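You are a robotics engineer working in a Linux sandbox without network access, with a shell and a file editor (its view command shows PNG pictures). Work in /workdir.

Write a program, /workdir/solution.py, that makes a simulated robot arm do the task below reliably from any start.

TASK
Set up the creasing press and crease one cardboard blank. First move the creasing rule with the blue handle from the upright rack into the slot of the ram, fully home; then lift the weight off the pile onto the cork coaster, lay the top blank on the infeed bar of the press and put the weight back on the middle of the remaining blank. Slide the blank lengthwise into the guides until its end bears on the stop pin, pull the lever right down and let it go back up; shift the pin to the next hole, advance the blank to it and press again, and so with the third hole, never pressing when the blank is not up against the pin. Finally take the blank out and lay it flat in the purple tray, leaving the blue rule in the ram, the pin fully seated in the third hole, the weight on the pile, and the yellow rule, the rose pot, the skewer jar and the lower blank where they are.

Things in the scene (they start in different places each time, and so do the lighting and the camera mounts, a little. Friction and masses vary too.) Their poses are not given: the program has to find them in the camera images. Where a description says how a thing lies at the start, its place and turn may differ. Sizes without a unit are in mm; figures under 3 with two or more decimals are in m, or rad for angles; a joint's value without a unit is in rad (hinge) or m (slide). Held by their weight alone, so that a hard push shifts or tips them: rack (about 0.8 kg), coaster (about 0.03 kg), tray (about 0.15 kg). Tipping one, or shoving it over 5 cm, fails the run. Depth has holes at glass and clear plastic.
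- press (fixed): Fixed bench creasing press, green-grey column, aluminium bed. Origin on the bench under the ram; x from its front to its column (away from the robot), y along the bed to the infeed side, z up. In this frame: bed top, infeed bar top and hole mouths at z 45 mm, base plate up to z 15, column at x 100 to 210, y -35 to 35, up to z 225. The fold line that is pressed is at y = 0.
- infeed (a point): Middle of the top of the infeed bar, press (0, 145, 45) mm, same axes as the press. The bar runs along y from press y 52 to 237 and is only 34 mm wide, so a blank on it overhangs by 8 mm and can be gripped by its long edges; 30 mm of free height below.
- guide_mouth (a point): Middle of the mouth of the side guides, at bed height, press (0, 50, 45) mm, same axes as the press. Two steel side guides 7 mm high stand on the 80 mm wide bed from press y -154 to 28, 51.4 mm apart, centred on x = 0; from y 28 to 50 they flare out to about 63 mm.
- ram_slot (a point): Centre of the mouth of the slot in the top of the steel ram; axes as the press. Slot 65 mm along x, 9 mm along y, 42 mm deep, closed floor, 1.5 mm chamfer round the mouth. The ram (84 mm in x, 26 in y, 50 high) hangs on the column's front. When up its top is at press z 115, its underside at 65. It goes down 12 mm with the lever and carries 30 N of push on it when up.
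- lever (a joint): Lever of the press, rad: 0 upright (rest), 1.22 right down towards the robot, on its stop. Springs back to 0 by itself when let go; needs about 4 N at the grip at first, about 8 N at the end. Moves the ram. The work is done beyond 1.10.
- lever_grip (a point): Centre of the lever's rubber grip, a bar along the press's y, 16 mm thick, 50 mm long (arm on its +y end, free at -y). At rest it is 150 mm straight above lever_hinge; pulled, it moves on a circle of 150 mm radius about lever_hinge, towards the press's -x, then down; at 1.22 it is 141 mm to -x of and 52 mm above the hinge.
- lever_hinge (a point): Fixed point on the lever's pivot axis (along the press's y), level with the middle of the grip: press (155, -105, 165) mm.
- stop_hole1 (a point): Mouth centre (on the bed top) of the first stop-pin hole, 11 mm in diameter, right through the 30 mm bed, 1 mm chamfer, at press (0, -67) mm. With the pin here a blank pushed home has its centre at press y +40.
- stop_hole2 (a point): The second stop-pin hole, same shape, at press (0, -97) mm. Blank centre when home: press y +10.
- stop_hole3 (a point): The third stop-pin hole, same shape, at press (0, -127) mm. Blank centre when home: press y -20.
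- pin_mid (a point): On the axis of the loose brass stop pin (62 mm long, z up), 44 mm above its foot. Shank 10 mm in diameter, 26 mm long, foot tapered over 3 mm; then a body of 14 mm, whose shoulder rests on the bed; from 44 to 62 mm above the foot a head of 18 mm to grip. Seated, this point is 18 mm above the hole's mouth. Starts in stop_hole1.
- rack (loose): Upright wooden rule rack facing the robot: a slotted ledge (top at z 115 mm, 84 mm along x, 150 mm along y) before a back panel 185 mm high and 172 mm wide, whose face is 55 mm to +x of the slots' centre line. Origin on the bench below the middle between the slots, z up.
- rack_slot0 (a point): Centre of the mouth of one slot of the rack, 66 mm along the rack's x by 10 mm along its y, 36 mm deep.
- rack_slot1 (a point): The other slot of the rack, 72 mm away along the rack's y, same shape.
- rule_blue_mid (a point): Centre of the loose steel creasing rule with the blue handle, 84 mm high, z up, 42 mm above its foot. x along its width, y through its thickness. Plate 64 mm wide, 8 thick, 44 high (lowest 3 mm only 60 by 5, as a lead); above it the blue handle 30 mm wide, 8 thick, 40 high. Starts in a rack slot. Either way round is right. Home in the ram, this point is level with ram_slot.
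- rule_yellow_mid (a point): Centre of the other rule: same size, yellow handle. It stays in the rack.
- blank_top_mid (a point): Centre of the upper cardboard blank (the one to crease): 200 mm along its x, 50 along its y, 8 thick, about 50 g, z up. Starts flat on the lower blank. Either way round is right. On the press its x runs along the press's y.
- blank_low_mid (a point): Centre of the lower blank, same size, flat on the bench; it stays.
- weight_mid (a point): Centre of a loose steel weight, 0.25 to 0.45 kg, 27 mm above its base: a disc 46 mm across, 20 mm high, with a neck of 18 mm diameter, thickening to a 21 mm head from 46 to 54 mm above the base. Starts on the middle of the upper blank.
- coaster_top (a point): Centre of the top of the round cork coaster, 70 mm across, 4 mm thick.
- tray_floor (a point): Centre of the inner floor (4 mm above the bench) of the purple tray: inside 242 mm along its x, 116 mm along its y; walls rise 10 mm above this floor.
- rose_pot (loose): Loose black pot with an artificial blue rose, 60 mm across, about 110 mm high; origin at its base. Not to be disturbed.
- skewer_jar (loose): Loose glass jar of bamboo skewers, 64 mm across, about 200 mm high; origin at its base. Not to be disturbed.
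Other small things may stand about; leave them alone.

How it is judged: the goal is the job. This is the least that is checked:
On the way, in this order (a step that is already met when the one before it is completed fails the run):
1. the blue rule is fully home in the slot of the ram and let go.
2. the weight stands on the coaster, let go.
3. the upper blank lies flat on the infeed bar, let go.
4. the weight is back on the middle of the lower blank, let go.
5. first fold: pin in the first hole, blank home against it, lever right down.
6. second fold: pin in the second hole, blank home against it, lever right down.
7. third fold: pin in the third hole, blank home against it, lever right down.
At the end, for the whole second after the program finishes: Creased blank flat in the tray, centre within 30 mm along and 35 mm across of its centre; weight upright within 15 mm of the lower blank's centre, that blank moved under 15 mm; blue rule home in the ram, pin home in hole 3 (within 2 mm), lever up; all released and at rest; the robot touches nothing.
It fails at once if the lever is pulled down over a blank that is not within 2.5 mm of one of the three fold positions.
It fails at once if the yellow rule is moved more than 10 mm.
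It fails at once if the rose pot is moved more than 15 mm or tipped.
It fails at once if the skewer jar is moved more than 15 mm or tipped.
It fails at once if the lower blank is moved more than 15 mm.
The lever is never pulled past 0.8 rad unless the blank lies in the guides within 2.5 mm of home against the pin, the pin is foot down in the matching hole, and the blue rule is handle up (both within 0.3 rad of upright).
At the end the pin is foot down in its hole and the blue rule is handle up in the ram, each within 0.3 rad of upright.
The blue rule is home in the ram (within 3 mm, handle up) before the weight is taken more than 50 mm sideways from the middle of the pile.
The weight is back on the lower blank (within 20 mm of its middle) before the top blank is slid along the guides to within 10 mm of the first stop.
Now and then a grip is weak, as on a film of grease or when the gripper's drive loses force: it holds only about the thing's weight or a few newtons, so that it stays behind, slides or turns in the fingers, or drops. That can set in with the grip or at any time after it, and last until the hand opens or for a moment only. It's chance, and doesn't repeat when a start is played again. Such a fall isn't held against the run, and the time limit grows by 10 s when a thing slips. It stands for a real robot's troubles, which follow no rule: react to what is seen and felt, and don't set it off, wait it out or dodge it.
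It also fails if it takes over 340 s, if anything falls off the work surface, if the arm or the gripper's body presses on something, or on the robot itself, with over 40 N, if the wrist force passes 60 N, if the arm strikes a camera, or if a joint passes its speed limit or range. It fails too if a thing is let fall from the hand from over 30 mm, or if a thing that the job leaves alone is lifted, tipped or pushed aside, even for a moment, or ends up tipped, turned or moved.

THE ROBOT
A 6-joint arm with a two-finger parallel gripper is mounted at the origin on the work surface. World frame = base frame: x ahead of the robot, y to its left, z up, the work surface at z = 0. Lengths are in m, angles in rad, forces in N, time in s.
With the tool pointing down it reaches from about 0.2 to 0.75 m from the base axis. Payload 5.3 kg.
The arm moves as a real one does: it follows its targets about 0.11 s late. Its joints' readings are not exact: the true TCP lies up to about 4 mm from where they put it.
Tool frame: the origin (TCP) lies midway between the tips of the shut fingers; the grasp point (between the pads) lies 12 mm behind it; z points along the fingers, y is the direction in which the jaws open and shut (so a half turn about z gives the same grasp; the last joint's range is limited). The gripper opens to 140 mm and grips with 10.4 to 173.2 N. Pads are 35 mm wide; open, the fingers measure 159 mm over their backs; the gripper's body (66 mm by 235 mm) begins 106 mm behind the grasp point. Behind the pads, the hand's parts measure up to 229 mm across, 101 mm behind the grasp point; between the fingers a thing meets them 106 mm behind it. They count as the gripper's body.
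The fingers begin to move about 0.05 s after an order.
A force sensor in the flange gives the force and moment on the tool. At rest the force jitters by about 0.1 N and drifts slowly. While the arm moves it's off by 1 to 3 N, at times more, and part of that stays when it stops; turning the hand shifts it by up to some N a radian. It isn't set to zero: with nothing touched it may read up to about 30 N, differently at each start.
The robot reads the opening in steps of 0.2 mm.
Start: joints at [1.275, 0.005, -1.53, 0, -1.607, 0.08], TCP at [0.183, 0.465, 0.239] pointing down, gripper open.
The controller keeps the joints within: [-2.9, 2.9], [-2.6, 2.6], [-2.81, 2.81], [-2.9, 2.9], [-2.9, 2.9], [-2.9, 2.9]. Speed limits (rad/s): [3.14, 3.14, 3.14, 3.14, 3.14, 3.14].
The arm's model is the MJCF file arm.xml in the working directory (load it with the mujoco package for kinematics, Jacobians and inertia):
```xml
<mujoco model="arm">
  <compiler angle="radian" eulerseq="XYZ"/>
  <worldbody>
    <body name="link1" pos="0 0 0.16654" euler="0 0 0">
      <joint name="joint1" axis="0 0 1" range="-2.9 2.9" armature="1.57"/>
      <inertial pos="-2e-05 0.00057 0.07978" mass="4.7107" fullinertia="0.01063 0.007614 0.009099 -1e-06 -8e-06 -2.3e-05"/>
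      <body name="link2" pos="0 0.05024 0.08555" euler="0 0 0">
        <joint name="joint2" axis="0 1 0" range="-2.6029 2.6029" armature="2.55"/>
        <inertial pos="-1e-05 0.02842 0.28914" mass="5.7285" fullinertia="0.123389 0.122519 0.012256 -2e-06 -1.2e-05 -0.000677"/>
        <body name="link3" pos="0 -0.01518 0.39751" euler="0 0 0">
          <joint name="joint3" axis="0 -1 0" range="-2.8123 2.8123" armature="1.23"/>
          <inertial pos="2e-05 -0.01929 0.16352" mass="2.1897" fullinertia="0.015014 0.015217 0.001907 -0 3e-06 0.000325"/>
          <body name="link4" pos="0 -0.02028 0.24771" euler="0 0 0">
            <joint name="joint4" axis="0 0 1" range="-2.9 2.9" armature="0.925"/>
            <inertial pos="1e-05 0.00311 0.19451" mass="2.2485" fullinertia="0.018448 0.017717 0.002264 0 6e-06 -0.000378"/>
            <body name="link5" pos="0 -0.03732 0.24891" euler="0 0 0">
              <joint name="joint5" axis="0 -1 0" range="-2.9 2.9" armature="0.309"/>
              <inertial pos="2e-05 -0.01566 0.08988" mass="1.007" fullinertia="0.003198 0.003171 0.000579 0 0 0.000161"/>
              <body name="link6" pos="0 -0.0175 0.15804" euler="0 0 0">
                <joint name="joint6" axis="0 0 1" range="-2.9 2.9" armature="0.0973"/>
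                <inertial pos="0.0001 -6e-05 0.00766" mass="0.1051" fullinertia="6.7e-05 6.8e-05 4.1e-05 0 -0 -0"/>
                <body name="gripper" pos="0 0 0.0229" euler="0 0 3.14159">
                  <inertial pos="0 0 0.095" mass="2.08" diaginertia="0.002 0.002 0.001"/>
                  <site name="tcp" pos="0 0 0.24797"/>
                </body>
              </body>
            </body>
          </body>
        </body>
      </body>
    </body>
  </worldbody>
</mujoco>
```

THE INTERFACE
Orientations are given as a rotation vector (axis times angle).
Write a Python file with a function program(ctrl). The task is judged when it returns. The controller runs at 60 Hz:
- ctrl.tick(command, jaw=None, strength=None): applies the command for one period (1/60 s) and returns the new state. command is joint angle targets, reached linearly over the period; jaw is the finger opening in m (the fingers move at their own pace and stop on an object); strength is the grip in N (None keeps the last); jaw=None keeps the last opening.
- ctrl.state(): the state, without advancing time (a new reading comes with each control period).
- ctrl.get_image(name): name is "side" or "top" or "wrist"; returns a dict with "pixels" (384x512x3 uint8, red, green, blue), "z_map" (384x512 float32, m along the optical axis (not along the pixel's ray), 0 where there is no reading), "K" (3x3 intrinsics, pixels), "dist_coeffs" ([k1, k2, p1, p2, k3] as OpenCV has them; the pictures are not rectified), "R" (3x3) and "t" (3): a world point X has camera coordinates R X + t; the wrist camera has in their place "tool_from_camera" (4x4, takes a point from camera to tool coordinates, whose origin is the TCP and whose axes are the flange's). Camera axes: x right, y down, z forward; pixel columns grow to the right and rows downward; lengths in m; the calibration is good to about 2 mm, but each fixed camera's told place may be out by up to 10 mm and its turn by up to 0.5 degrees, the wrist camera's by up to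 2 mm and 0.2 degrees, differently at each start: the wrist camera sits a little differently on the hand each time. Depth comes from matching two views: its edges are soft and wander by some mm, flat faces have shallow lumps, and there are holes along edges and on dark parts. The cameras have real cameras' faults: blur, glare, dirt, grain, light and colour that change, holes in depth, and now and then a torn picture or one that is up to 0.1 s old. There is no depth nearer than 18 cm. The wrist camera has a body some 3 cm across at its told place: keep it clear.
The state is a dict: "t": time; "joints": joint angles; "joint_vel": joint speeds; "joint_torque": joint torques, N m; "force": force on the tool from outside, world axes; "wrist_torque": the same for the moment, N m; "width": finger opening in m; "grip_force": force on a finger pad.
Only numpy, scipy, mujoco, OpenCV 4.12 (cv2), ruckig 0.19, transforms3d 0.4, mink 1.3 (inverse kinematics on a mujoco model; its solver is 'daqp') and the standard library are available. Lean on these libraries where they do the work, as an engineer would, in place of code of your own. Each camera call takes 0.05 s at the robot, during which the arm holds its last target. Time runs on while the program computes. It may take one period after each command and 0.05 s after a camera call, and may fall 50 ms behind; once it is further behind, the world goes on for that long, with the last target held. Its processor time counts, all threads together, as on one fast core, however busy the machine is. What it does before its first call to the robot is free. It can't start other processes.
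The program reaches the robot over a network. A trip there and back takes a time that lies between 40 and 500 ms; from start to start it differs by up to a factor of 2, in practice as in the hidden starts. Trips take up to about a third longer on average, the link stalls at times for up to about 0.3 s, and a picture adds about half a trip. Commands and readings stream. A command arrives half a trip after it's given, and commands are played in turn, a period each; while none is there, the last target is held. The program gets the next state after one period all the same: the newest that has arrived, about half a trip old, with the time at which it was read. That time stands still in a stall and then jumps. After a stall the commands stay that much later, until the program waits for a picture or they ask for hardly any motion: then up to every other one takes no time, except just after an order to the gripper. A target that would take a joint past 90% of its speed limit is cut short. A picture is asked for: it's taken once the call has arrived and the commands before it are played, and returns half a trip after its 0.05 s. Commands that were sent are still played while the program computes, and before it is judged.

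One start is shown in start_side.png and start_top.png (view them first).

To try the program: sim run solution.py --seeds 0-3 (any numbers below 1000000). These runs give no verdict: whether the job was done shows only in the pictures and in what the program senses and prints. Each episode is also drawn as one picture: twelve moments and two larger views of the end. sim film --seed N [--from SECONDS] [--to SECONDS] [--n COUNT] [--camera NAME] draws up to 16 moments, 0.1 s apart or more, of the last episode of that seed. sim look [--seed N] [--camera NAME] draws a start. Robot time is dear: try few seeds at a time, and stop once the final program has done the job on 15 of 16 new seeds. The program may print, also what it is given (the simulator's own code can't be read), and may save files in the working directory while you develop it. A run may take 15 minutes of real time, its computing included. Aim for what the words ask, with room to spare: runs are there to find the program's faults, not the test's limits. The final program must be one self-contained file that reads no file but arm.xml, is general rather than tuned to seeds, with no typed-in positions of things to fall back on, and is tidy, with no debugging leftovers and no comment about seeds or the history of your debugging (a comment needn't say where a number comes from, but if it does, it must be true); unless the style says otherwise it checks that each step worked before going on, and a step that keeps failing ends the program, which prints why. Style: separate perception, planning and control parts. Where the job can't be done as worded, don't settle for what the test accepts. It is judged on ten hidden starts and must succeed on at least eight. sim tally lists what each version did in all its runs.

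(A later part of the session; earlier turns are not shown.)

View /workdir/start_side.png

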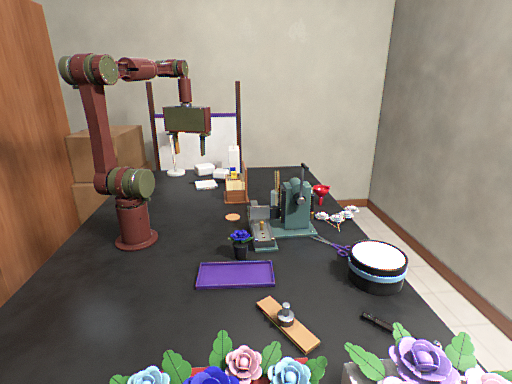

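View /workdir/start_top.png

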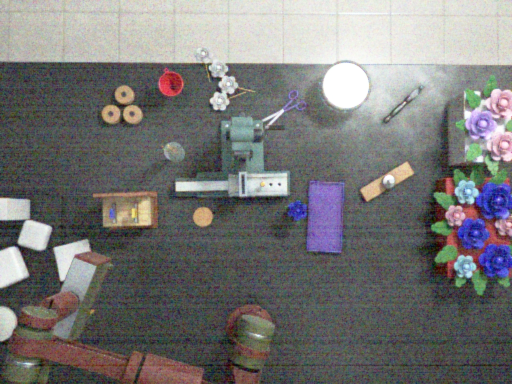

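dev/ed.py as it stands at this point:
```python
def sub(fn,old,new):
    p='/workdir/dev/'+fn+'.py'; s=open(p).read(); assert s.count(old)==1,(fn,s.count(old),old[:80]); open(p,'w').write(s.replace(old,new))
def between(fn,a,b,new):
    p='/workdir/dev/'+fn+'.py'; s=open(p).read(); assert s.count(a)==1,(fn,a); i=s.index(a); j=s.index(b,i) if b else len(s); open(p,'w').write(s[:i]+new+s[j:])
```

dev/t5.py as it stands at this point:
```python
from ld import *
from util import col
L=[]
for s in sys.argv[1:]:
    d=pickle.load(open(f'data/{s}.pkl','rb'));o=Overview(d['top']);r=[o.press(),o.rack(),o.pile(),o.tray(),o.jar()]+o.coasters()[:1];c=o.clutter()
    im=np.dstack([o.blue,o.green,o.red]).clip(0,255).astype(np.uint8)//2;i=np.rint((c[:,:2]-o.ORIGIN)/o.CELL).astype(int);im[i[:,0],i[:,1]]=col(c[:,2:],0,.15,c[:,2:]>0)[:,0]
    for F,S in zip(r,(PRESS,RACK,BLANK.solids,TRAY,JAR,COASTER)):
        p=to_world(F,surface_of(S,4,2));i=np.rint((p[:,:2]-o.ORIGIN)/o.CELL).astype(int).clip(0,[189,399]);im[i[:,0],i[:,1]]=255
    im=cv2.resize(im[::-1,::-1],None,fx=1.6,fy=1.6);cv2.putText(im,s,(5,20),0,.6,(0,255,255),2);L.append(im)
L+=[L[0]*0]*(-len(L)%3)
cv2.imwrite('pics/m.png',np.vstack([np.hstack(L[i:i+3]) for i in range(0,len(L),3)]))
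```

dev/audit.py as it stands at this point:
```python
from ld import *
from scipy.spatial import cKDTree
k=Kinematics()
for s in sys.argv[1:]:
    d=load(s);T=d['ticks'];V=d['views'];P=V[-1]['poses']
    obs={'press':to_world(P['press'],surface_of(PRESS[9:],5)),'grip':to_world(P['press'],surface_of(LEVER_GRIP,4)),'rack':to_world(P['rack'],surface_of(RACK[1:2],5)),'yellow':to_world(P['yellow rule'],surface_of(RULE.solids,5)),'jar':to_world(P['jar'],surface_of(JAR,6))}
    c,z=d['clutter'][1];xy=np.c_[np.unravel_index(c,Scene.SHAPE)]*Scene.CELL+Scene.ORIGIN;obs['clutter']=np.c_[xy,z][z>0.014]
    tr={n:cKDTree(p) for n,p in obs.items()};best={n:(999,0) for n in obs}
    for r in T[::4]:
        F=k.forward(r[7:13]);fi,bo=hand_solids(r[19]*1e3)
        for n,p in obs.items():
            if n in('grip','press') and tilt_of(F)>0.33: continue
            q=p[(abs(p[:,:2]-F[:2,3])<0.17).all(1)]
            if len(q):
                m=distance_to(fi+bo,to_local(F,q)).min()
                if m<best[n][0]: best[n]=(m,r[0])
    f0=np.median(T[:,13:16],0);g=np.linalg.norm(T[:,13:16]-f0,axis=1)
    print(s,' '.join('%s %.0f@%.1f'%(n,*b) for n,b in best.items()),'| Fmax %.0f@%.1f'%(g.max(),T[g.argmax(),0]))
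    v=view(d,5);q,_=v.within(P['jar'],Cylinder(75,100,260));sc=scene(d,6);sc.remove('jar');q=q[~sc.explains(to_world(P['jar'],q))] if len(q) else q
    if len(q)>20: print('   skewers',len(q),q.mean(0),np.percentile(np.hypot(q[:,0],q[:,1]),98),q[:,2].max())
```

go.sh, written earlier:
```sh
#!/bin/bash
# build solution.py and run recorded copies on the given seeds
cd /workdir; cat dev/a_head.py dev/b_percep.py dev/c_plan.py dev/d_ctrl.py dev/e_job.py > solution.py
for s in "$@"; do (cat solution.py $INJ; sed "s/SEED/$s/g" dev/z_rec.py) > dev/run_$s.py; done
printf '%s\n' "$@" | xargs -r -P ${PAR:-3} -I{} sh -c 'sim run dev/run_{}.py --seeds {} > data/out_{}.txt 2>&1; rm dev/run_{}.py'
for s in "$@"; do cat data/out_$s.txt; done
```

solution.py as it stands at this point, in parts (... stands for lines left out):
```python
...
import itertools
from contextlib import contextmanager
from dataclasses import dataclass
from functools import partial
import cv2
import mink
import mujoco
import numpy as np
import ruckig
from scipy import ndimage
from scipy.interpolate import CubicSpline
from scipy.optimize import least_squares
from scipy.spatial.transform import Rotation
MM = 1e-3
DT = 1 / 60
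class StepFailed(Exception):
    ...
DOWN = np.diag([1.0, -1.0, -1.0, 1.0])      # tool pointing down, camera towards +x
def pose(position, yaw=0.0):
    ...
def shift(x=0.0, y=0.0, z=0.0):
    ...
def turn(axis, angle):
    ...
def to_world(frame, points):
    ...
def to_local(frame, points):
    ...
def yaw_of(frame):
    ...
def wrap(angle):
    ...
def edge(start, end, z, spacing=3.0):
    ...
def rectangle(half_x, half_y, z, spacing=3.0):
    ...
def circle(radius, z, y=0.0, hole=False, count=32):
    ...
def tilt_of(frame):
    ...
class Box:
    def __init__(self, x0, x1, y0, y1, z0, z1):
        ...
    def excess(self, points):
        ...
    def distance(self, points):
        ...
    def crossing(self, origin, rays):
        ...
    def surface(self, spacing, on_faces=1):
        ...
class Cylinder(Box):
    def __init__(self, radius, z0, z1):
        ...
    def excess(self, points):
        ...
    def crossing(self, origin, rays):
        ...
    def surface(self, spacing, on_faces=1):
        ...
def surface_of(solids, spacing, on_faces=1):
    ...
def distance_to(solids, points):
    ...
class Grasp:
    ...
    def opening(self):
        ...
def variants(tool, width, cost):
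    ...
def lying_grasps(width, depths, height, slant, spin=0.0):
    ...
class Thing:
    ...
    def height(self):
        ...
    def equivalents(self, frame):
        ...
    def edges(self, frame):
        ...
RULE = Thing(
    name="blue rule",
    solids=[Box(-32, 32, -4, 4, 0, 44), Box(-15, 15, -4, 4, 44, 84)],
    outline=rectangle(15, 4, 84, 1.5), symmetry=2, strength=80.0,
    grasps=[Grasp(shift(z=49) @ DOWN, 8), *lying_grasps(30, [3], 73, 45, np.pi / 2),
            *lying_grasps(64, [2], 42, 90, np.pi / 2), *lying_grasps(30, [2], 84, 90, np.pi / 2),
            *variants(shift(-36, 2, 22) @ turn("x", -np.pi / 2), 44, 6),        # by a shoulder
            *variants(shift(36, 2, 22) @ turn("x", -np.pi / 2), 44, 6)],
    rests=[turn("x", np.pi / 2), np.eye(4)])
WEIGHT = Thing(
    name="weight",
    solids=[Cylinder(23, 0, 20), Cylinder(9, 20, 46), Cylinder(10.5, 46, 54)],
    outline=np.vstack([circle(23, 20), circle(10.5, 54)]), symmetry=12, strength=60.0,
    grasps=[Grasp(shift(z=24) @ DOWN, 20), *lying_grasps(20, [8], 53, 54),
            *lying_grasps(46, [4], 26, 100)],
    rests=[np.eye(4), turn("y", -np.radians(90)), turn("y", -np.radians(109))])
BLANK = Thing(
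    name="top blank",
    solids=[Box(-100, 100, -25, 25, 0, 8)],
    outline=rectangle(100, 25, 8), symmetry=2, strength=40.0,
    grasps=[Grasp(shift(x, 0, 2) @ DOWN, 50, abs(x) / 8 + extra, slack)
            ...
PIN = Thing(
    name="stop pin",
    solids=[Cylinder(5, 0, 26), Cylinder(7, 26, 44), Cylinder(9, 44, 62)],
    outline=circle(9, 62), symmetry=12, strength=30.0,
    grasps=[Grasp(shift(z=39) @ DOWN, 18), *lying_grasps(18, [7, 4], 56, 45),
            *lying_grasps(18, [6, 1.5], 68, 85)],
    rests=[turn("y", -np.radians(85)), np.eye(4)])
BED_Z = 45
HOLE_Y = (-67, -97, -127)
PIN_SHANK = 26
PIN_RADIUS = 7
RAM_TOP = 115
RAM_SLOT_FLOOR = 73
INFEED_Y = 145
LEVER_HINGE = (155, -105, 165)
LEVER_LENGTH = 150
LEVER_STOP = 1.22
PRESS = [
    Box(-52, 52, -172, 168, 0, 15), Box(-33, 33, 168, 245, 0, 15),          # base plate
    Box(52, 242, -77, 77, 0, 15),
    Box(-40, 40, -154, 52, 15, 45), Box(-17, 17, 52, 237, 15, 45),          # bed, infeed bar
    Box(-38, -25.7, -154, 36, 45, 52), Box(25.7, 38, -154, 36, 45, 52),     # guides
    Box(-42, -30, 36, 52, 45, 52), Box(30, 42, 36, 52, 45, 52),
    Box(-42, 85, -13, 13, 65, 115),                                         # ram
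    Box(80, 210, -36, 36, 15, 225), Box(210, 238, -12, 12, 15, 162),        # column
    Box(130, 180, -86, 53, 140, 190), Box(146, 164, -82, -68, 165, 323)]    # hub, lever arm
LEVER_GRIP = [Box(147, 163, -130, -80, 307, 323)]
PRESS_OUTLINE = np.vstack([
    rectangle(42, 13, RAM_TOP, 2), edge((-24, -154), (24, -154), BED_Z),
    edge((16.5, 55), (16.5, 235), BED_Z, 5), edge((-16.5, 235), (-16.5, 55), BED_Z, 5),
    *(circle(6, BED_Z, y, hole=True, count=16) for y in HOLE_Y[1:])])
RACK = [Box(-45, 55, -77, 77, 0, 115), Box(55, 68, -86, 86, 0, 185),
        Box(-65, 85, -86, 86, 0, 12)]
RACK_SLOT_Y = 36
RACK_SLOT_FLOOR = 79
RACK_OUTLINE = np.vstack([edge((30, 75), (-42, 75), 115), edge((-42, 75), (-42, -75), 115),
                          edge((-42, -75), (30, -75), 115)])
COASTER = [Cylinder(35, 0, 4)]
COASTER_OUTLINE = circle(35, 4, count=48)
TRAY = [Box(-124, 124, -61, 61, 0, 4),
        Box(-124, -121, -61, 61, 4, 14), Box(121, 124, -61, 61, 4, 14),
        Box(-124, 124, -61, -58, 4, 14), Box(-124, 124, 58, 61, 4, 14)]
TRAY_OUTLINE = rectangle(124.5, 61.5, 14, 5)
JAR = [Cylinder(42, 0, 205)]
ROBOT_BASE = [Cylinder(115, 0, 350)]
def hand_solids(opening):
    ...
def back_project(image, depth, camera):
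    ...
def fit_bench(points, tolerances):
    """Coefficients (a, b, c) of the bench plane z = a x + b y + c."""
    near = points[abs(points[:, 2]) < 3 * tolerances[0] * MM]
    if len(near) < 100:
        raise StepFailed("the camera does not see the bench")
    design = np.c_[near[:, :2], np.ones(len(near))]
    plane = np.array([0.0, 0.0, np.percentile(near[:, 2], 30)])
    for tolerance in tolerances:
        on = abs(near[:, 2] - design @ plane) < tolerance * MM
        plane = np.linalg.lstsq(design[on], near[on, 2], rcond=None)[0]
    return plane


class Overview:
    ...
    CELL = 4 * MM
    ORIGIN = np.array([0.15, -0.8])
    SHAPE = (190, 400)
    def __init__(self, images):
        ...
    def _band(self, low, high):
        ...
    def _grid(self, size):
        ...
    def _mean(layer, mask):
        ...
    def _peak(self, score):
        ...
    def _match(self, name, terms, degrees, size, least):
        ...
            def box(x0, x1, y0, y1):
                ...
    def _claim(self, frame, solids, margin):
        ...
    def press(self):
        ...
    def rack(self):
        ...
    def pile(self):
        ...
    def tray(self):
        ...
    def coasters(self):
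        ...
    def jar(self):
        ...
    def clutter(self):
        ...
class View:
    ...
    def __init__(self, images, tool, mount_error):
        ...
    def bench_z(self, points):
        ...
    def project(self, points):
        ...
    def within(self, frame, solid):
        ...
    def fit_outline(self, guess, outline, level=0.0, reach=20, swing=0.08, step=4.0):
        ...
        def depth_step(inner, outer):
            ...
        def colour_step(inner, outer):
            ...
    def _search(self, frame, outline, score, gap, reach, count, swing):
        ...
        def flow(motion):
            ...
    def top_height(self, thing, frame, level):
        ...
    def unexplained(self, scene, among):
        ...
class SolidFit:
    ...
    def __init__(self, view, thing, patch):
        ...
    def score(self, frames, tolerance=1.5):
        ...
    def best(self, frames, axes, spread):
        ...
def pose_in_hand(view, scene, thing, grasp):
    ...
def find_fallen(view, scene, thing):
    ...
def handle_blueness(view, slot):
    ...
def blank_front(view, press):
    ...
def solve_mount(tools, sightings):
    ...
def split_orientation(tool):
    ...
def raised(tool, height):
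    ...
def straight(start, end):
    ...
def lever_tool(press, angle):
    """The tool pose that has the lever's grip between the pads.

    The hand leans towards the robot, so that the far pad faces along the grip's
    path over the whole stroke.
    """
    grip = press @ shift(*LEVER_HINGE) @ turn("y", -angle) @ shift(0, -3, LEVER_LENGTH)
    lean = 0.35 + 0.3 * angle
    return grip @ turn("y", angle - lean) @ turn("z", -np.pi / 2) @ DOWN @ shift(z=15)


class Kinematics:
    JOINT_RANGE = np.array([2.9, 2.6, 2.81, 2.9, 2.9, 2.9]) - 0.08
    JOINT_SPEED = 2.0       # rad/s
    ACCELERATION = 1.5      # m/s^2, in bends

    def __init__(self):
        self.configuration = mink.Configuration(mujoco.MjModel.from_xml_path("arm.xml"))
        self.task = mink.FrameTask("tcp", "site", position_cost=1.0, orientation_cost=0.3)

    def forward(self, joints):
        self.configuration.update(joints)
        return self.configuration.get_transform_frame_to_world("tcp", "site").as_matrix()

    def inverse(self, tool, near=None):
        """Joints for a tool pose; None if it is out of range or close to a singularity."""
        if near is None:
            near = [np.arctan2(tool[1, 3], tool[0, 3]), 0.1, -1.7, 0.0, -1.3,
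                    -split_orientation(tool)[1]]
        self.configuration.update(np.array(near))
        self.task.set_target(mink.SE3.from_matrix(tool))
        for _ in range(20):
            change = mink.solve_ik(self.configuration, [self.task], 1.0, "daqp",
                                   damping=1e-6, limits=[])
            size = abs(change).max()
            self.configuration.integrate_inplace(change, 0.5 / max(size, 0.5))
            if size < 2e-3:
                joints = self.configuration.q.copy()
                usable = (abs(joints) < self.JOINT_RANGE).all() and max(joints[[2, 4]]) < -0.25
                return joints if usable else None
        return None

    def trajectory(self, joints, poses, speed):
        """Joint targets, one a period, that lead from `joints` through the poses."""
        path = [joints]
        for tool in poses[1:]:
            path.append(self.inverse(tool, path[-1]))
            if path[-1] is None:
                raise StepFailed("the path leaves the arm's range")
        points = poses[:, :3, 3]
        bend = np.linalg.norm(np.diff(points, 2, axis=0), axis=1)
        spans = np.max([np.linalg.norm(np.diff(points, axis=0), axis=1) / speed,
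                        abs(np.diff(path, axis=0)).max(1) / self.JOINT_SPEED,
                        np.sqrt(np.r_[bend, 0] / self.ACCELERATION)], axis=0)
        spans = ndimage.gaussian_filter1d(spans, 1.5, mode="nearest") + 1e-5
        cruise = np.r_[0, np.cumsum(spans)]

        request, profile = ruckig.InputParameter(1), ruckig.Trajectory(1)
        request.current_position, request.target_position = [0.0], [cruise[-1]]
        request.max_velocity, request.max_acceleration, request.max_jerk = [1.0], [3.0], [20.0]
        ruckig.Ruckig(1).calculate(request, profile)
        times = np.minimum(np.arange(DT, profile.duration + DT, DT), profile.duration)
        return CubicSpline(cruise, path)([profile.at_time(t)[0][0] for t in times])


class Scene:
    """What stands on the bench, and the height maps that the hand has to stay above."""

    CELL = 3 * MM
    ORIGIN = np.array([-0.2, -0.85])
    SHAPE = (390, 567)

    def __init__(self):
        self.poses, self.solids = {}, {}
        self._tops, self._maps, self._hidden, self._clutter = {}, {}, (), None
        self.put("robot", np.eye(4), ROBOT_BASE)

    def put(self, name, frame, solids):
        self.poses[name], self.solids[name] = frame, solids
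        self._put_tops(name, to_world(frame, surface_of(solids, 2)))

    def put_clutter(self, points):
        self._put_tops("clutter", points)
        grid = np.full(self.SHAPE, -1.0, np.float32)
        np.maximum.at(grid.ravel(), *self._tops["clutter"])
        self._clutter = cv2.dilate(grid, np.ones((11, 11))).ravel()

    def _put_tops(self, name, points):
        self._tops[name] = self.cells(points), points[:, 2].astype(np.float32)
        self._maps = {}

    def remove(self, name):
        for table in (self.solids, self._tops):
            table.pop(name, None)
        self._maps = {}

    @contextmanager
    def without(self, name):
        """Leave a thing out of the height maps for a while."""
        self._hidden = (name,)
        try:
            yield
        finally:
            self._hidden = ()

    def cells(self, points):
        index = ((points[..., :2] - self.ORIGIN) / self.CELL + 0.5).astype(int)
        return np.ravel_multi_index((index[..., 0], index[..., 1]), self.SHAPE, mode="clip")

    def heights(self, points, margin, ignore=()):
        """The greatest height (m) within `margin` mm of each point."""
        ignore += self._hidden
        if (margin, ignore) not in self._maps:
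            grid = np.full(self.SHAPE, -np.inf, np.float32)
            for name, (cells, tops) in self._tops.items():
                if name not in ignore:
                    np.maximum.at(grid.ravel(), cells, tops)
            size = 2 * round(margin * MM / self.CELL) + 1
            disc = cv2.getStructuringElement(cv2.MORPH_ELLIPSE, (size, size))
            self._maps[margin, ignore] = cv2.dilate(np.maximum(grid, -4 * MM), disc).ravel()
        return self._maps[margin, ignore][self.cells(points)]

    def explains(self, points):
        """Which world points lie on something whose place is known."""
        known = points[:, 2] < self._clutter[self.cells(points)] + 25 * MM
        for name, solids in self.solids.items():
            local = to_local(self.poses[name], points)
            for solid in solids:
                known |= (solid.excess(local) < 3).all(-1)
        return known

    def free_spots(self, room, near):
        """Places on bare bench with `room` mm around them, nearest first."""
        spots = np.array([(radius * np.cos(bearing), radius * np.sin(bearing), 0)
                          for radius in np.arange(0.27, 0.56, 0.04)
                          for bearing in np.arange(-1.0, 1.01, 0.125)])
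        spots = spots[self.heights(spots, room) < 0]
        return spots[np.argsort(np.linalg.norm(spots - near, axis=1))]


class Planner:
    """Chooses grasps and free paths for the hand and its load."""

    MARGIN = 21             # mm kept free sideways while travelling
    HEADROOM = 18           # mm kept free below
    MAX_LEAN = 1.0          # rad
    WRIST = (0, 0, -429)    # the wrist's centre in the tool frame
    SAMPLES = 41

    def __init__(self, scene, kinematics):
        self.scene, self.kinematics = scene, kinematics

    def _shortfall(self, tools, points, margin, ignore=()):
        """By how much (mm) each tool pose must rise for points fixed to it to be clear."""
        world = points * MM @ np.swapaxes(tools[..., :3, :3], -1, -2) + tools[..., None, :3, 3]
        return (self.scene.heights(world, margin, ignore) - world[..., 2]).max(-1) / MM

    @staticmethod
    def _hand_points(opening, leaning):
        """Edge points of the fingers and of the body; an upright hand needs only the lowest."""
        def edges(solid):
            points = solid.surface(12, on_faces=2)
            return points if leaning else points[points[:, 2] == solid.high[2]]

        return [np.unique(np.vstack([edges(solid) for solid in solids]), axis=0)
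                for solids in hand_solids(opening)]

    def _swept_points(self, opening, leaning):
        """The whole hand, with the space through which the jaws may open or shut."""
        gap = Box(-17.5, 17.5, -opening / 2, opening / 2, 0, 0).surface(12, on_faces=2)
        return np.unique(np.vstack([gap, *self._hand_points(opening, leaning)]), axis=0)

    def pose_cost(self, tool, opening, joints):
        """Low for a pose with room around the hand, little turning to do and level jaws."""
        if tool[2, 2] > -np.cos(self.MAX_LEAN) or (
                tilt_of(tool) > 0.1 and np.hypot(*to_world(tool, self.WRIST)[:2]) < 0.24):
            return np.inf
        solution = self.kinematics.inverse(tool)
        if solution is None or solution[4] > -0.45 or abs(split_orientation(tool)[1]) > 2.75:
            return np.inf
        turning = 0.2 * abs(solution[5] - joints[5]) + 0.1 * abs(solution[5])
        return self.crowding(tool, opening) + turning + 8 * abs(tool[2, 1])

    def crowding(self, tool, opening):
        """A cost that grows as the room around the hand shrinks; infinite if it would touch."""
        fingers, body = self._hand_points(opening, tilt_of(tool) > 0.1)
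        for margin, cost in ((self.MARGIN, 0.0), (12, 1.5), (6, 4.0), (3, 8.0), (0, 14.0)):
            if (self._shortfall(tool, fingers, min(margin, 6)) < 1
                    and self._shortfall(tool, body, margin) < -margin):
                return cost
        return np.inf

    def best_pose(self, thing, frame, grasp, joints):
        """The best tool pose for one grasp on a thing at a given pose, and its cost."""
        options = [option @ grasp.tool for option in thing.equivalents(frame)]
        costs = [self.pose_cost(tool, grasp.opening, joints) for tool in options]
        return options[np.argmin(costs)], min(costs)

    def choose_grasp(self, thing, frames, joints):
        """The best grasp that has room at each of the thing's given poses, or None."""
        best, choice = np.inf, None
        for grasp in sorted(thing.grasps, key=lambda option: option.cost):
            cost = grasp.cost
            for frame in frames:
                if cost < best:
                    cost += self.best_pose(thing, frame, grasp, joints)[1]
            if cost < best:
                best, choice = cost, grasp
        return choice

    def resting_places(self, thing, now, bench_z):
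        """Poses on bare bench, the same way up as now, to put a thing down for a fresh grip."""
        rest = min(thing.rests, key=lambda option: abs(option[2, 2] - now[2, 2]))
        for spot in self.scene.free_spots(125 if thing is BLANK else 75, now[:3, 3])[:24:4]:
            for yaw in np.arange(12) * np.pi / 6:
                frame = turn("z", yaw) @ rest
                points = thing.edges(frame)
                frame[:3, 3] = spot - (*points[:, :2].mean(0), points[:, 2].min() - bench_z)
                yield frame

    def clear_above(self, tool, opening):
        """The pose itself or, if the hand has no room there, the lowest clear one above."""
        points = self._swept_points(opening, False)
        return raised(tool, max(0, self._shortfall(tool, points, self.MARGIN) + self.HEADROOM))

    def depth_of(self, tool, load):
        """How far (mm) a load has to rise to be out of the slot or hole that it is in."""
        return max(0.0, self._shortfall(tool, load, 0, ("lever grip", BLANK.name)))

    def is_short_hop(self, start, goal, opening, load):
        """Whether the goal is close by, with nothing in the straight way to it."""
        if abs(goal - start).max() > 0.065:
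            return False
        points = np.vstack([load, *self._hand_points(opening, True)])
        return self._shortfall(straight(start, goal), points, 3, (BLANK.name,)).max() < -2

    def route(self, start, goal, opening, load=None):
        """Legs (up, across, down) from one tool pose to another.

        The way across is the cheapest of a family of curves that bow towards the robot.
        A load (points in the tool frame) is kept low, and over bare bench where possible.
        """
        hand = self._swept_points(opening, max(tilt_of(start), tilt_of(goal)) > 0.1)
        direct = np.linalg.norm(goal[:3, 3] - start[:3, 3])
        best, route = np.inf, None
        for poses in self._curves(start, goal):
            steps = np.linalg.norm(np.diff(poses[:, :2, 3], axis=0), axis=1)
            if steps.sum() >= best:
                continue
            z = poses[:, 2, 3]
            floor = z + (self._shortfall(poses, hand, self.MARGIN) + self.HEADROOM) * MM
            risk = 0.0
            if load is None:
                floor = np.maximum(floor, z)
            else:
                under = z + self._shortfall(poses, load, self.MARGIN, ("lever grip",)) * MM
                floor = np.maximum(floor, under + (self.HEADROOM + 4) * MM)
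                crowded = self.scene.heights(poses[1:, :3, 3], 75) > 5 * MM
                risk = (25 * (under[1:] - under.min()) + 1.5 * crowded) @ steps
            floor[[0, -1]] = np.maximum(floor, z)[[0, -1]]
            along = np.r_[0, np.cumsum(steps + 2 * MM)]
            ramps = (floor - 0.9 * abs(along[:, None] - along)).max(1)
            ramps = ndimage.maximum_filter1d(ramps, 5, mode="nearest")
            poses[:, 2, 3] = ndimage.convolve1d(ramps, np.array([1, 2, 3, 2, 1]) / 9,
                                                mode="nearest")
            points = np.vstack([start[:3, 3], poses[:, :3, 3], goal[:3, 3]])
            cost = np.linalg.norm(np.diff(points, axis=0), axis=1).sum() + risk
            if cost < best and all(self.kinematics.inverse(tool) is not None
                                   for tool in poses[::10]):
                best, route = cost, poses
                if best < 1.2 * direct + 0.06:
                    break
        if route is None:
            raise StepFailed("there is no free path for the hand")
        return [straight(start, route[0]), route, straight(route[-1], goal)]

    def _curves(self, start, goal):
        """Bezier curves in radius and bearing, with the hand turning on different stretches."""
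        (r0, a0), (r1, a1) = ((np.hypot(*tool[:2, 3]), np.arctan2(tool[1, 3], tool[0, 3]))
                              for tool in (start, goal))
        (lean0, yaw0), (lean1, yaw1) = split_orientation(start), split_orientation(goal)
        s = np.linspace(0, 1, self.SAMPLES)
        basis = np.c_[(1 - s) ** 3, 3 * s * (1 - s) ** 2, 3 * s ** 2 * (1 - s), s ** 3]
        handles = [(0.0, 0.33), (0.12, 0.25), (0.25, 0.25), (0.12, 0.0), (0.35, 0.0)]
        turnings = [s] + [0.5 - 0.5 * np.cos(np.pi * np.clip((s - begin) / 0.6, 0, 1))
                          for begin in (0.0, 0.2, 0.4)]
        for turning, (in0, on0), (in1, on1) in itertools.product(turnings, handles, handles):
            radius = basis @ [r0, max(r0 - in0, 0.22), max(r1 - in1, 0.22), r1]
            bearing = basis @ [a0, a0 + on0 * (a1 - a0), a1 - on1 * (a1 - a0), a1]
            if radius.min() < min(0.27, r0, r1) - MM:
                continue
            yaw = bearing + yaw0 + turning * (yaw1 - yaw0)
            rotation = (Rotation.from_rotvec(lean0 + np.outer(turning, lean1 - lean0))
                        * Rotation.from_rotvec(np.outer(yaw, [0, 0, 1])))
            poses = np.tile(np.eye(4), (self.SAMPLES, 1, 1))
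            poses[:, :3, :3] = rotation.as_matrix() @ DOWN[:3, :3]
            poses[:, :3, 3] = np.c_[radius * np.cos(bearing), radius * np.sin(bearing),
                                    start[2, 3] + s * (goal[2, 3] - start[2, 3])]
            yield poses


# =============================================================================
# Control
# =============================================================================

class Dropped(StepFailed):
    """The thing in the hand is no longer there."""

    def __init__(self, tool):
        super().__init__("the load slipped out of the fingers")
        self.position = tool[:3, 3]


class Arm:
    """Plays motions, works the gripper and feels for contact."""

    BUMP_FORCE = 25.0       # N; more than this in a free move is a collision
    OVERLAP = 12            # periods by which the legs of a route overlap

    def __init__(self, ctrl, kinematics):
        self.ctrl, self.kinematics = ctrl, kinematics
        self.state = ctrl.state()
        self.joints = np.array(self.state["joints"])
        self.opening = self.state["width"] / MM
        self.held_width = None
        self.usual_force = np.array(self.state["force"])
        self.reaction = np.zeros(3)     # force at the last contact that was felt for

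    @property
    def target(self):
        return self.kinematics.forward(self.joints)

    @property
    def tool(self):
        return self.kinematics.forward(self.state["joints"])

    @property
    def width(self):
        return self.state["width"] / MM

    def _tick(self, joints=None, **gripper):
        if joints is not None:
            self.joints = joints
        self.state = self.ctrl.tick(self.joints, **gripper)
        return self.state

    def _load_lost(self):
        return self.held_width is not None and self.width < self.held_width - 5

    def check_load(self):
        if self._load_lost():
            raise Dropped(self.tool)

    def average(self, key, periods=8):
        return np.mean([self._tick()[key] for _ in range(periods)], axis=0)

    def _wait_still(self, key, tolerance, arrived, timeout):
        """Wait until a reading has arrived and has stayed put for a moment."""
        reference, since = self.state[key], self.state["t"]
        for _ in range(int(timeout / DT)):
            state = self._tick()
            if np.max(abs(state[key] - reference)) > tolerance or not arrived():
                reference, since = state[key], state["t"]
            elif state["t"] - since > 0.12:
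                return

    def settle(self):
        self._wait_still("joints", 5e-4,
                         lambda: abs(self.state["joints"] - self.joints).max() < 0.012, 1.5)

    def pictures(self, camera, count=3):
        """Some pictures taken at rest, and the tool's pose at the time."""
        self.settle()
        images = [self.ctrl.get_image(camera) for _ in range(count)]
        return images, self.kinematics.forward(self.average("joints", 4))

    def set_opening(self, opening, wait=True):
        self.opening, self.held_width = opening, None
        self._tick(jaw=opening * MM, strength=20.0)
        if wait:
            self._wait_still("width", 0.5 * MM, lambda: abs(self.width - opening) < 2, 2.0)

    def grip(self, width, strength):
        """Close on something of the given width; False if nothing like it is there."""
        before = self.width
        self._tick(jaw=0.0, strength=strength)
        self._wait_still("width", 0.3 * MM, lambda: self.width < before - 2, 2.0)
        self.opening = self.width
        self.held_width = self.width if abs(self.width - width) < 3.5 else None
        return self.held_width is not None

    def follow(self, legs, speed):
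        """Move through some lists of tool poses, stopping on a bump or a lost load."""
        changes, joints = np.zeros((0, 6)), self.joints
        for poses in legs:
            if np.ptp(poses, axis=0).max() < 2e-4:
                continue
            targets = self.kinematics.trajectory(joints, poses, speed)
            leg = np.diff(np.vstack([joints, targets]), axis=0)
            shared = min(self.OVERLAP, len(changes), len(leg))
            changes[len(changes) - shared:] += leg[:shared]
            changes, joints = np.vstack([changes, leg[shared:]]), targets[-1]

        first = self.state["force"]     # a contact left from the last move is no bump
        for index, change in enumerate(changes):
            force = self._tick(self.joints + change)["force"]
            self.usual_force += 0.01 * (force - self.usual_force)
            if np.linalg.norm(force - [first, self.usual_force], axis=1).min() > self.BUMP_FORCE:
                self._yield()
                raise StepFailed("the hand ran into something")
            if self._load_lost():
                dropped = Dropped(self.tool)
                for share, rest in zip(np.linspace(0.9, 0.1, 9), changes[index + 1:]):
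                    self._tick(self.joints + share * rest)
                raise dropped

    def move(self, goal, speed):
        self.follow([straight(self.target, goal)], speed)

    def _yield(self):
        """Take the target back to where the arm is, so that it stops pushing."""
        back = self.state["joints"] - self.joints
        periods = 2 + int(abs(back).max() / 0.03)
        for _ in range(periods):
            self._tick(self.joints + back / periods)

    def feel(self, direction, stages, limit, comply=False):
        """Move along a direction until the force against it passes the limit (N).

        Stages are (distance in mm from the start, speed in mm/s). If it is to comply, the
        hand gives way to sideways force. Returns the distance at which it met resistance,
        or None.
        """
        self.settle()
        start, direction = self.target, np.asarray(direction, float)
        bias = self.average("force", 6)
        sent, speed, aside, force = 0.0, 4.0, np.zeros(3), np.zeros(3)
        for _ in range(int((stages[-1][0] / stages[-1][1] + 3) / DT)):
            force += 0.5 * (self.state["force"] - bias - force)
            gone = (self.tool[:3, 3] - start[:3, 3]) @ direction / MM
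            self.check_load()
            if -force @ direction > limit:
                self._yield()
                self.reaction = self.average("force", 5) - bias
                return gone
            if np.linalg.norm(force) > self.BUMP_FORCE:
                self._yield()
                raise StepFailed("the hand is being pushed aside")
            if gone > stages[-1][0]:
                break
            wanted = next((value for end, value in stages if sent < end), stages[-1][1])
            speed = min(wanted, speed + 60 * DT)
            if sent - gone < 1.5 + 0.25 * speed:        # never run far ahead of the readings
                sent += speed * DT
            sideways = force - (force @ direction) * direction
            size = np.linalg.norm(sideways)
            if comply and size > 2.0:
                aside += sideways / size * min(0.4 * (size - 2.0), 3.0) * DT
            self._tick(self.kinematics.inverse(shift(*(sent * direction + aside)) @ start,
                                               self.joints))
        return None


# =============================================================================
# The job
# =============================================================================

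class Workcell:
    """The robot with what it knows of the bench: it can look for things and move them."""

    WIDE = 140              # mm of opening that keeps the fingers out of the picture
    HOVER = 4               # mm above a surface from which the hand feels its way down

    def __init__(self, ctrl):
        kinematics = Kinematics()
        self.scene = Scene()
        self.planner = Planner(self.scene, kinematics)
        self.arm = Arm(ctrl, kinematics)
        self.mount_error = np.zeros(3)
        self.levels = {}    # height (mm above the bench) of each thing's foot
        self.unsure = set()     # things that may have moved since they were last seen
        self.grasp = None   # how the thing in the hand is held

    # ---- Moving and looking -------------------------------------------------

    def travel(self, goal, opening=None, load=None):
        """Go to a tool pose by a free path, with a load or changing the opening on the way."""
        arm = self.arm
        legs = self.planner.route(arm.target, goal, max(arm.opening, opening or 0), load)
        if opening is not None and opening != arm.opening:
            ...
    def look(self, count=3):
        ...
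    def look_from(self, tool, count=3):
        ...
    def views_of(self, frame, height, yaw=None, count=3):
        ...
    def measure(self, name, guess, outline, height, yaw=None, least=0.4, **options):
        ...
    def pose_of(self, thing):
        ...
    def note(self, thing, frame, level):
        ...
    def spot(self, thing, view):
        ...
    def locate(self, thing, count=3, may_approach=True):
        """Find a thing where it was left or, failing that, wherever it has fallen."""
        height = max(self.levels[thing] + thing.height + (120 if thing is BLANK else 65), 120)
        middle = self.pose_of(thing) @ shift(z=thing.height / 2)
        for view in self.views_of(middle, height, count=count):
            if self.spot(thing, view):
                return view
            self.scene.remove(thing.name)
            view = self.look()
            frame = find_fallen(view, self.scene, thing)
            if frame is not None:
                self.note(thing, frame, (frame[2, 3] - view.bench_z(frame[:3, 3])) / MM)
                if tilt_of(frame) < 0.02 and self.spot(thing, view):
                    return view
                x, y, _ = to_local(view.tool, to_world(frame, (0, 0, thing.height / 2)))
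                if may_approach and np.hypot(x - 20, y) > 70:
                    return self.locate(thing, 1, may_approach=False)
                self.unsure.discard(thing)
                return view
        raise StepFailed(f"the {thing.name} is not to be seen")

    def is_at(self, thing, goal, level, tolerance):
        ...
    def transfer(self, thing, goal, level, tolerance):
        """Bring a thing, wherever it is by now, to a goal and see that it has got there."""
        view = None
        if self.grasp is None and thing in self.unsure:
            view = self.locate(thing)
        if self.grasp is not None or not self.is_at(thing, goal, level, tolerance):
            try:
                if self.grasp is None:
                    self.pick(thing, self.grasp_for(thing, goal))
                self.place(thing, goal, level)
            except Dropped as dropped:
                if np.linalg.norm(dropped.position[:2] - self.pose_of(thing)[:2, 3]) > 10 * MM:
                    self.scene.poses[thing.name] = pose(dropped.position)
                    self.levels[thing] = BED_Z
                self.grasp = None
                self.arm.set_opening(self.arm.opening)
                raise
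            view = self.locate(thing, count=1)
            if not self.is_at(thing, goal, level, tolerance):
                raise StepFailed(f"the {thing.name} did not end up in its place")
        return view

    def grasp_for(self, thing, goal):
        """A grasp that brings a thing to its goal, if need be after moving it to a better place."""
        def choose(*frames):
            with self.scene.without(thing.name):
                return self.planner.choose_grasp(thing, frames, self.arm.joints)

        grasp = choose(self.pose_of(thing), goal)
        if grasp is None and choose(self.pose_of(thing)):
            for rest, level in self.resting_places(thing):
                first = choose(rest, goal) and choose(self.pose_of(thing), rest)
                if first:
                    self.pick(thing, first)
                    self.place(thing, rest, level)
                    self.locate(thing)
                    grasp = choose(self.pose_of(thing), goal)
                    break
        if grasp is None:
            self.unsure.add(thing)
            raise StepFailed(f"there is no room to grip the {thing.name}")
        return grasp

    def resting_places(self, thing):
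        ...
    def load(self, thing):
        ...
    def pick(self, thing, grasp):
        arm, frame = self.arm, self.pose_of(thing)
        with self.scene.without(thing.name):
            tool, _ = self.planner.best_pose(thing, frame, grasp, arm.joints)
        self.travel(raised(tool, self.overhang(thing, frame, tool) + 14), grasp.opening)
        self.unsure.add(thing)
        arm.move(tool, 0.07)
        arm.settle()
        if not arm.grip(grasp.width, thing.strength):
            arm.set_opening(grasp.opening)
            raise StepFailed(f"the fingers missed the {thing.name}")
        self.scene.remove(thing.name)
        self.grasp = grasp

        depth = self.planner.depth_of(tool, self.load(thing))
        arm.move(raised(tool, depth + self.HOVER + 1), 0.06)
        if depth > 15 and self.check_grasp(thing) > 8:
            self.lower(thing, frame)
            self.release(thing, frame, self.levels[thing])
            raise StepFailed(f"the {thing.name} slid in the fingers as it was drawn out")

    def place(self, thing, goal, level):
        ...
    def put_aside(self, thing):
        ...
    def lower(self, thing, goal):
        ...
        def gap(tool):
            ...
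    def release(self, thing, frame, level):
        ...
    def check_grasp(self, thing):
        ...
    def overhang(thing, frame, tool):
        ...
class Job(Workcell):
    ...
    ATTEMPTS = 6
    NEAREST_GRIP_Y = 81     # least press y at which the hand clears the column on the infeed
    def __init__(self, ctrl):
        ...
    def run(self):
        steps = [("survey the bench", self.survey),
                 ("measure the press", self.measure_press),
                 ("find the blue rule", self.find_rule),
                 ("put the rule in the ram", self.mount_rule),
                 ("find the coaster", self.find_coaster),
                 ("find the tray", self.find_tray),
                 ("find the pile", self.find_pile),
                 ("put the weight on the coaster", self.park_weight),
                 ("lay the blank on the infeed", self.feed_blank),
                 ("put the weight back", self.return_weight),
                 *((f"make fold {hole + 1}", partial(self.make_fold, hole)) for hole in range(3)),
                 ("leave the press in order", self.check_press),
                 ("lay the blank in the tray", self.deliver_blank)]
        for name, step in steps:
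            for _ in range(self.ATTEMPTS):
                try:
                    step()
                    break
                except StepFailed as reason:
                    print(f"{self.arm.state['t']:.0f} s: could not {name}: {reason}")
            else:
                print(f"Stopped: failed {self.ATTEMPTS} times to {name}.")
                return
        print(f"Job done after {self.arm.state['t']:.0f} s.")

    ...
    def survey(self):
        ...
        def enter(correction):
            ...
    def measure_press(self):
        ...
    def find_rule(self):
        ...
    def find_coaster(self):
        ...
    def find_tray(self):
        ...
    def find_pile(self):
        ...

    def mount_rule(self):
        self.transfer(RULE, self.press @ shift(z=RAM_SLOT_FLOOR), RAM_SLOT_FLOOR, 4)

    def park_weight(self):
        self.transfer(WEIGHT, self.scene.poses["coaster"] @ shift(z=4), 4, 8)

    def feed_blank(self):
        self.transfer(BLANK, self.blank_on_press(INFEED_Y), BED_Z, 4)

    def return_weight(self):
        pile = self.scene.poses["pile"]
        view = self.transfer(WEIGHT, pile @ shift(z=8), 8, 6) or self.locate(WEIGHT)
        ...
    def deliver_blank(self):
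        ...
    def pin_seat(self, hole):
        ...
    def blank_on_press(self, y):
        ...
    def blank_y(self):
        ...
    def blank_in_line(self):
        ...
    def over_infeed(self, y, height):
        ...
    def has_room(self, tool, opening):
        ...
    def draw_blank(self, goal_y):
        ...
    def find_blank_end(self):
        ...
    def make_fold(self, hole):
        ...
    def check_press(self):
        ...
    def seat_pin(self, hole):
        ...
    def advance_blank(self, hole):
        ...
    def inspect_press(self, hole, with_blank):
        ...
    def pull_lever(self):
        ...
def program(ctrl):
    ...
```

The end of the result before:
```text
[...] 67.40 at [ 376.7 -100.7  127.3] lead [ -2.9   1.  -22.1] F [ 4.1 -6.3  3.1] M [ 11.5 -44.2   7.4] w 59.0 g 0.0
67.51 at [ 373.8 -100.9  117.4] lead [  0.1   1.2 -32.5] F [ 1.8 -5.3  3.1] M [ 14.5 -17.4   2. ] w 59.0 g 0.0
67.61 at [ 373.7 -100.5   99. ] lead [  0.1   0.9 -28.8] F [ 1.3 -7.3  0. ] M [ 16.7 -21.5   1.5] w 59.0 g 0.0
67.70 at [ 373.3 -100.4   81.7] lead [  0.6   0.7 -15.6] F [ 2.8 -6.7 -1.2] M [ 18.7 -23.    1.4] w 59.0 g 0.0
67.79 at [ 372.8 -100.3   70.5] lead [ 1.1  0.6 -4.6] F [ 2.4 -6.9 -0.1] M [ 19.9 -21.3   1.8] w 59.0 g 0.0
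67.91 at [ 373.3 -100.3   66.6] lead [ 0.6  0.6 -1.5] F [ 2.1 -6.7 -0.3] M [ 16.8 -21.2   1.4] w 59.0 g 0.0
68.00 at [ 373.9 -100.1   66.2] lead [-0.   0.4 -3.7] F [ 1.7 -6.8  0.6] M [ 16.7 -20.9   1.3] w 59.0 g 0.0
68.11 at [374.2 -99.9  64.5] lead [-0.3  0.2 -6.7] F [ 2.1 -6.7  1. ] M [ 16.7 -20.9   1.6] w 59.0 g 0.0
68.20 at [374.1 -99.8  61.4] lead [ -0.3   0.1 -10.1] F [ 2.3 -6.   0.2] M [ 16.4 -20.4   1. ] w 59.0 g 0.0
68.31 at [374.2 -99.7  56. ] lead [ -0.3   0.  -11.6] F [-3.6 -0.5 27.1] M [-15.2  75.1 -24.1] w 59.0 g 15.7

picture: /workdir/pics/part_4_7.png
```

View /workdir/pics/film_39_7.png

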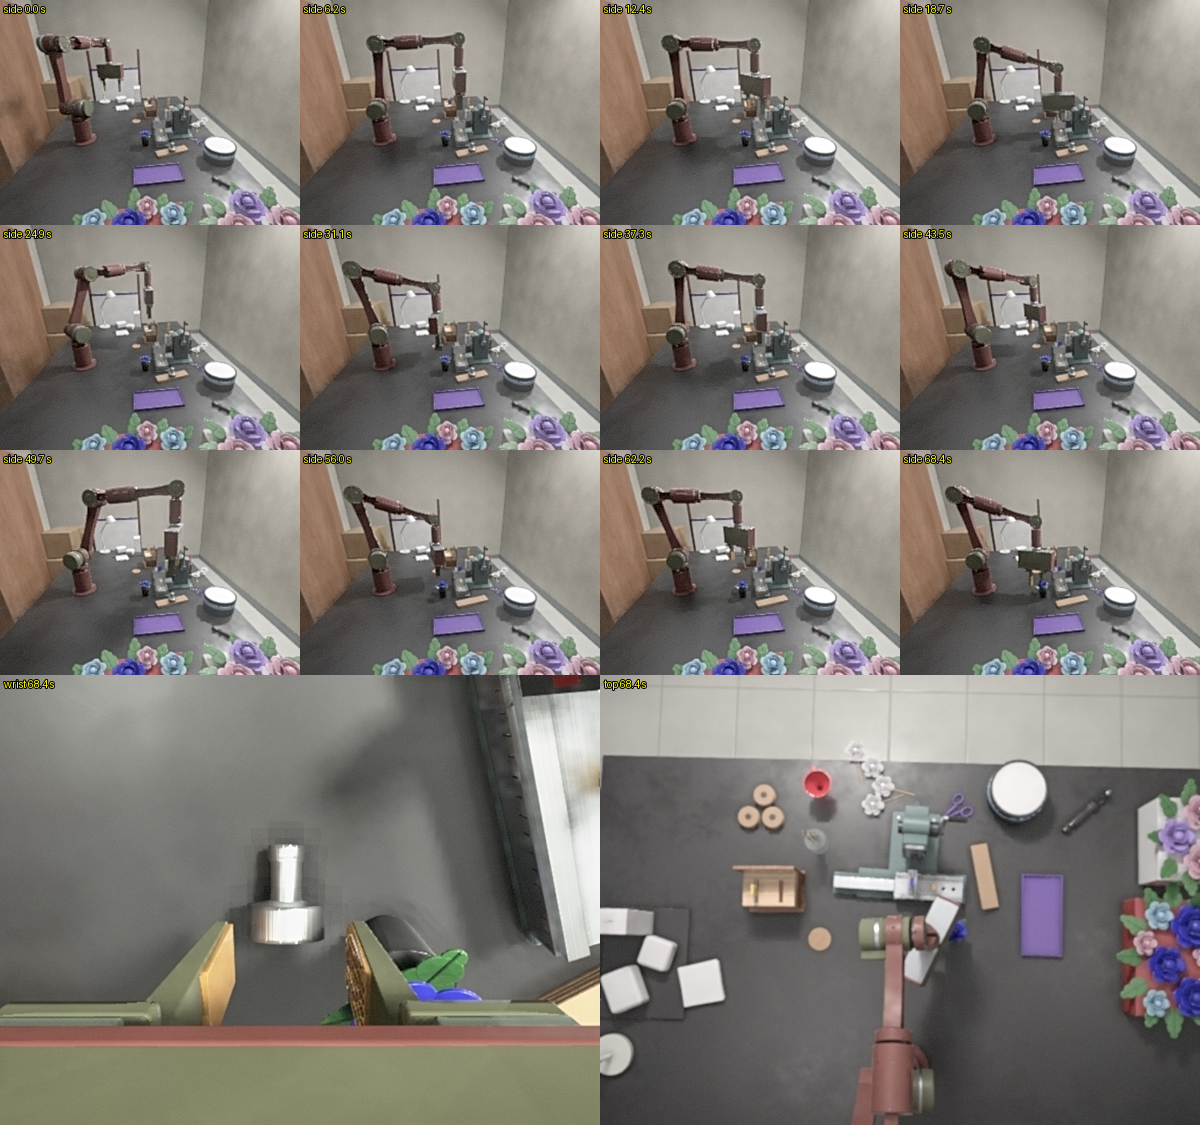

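```bash
cd /workdir; cat > dev/e5.py <<'E'
from ed import *
between('c_plan','''    def put_clutter''','''    def _put_tops''','''    def put_clutter(self, points):
        """Enter things known only from the top camera, which rounds off their edges."""
        padding = circle(8, 0, count=8)[:, :3] * MM
        self._put_tops("clutter", (points[:, None] + padding).reshape(-1, 3))
        grid = np.full(self.SHAPE, -1.0, np.float32)
        np.maximum.at(grid.ravel(), *self._tops["clutter"])
        self._clutter = cv2.dilate(grid, np.ones((5, 5))).ravel()
        grid = cv2.morphologyEx(grid, cv2.MORPH_CLOSE, np.ones((3, 3))).ravel()
        self._tops["clutter"] = np.flatnonzero(grid > 0), grid[grid > 0]

''')
sub('c_plan','("lever grip", BLANK.name))','("lever grip", "clutter", BLANK.name))')
sub('c_plan','''        self.scene, self.kinematics = scene, kinematics
''','''        self.scene, self.kinematics = scene, kinematics
        self.blocked = []   # tool poses that the hand has been felt not to reach
''')
sub('c_plan','''        solution = self.kinematics.inverse(tool)
        if solution is None or''','''        if any(np.linalg.norm((tool - other)[:3, 3]) < 4 * MM
               and abs(tool[:3, 1] @ other[:3, 1]) > 0.8 for other in self.blocked):
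            return np.inf
        solution = self.kinematics.inverse(tool)
        if solution is None or''')
sub('e_job','''        arm.move(tool, 0.07)
        arm.settle()
''','''        if thing in self.fallen and arm.feel((0, 0, -1), [(approach - 5, 14)], 5.0) is not None:
            self.planner.blocked.append(tool)
            raise StepFailed(f"something is in the way of the fingers by the {thing.name}")
        arm.move(tool, 0.07)
        arm.settle()
''')
sub('e_job','''        self.travel(raised(tool, self.overhang(thing, frame, tool) + 14), grasp.opening)
''','''        approach = self.overhang(thing, frame, tool) + 14
        self.travel(raised(tool, approach), grasp.opening)
''')
sub('e_job','''        self.scene.remove(thing.name)
        self.grasp = grasp
''','''        self.scene.remove(thing.name)
        self.fallen.discard(thing)
        self.grasp = grasp
''')
sub('e_job','''            if frame is not None:
                self.note(thing, frame, (frame''','''            if frame is not None:
                self.fallen.add(thing)
                self.note(thing, frame, (frame''')
between('e_job','''        self.levels = {} ''','''
    # ---- Moving and looking''','''        self.levels = {}        # height (mm above the bench) of each thing's foot
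        self.unsure = set()     # things that may have moved since they were last seen
        self.fallen = set()     # things found somewhere else than they were left
        self.grasp = None       # how the thing in the hand is held
''')
between('e_job','''                if np.linalg.norm(dropped.position''','''                raise
            view''','''                self.give_up_load(thing, dropped.position)
''')
sub('e_job','''    def grasp_for(''','''    def give_up_load(self, thing, position):
        """Note where a thing slipped, and set it down if it still hangs in the fingers."""
        arm = self.arm
        self.grasp = arm.held_width = None
        arm.settle()
        if arm.width > 4:
            position = arm.tool[:3, 3]
            arm.feel((0, 0, -1), [(position[2] / MM - 5, 20)], 4.0)
        if np.linalg.norm(position[:2] - self.pose_of(thing)[:2, 3]) > 10 * MM:
            self.scene.poses[thing.name] = pose(position)
            self.levels[thing] = BED_Z
        arm.set_opening(arm.opening)

    def grasp_for(''')
sub('b_percep','np.percentile(near[:, 2], 30)','np.percentile(near[:, 2], 22)')
E
python dev/e5.py; dev/go.sh; awk 'length>100{print FILENAME": "FNR}' solution.py; wc -l solution.py; python dev/t5.py rec_0 rec_12 rec_13 rec_14 rec_15 rec_16
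cat > data/plan.txt <<'E'
{7:dict(drops=[('weight',1,0.17)],stop='feed_blank',wide=0.03),
 11:dict(drops=[('top blank',1,0.97),('stop pin',2,0.3)],wide=0.03),
 17:dict(drops=[]),18:dict(drops=[])}
E
time INJ=dev/inj.py PAR=4 dev/go.sh 7 11 17 18; python dev/audit.py 7 11 17 18
```

```text
1814 solution.py
seed 7: ran (89.08 s, 11.42 s of it while the program computed)
  peaks (forces smoothed over 0.04 s; joint_speed as a share of its limit): {'wrist_N': 11.76, 'joint_speed': 0.63}
  printed:
    INJECT 54.5 [ 541. -165.  141.]
    57 s: could not put the weight on the coaster: the load slipped out of the fingers
    67 s: could not put the weight on the coaster: there is no room to grip the weight
    78 s: could not put the weight on the coaster: there is no room to grip the weight
    81 s: could not put the weight on the coaster: there is no room to grip the weight
    84 s: could not put the weight on the coaster: there is no room to grip the weight
    87 s: could not put the weight on the coaster: there is no room to grip the weight
    Stopped: failed 6 times to put the weight on the coaster.
seed 7 drawn, picture: /workdir/pics/film_45_7.png
1 run
seed 11: ran (265.63 s, 9.65 s of it while the program computed)
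  peaks (forces smoothed over 0.04 s; joint_speed as a share of its limit): {'wrist_N': 16.32, 'joint_speed': 0.65}
  printed:
    42 s: the blue rule has moved 6 mm in the hand
    INJECT 79.4 [429.  11. 187.]
    82 s: could not lay the blank on the infeed: the load slipped out of the fingers
    INJECT 174.3 [ 408. -229.   92.]
    176 s: could not make fold 3: the load slipped out of the fingers
    Job done after 264 s.
seed 11 drawn, picture: /workdir/pics/film_44_11.png
1 run
seed 17: ran (211.47 s, 4.05 s of it while the program computed)
  peaks (forces smoothed over 0.04 s; joint_speed as a share of its limit): {'wrist_N': 18.25, 'joint_speed': 0.64}
  printed:
    Job done after 210 s.
seed 17 drawn, picture: /workdir/pics/film_43_17.png
1 run
seed 18: ran (220.39 s, 5.35 s of it while the program computed)
  peaks (forces smoothed over 0.04 s; joint_speed as a share of its limit): {'wrist_N': 17.28, 'joint_speed': 0.63}
  printed:
    136 s: the stop pin has moved 4 mm in the hand
    Job done after 219 s.
seed 18 drawn, picture: /workdir/pics/film_42_18.png
1 run
7 press 7@39.2 grip 26@50.3 rack 21@23.1 yellow 47@26.4 jar 29@22.8 clutter 37@64.2 | Fmax 13@20.7
11 press 3@42.7 grip 14@59.3 rack 37@25.9 yellow 27@100.4 jar 21@62.2 clutter 6@253.1 | Fmax 17@145.3
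   skewers 47 [ -2.15  -8.72 174.82] 51.00997097067621 192.3370361328125
17 press 7@39.7 grip 24@186.1 rack 26@22.8 yellow 47@26.0 jar 25@22.5 clutter 26@132.4 | Fmax 20@182.8
18 press 7@39.8 grip 25@194.1 rack 24@23.6 yellow 47@27.1 jar 15@97.2 clutter 29@72.9 | Fmax 21@190.8

real	7m59.895s
user	0m0.195s
sys	0m0.059s
```

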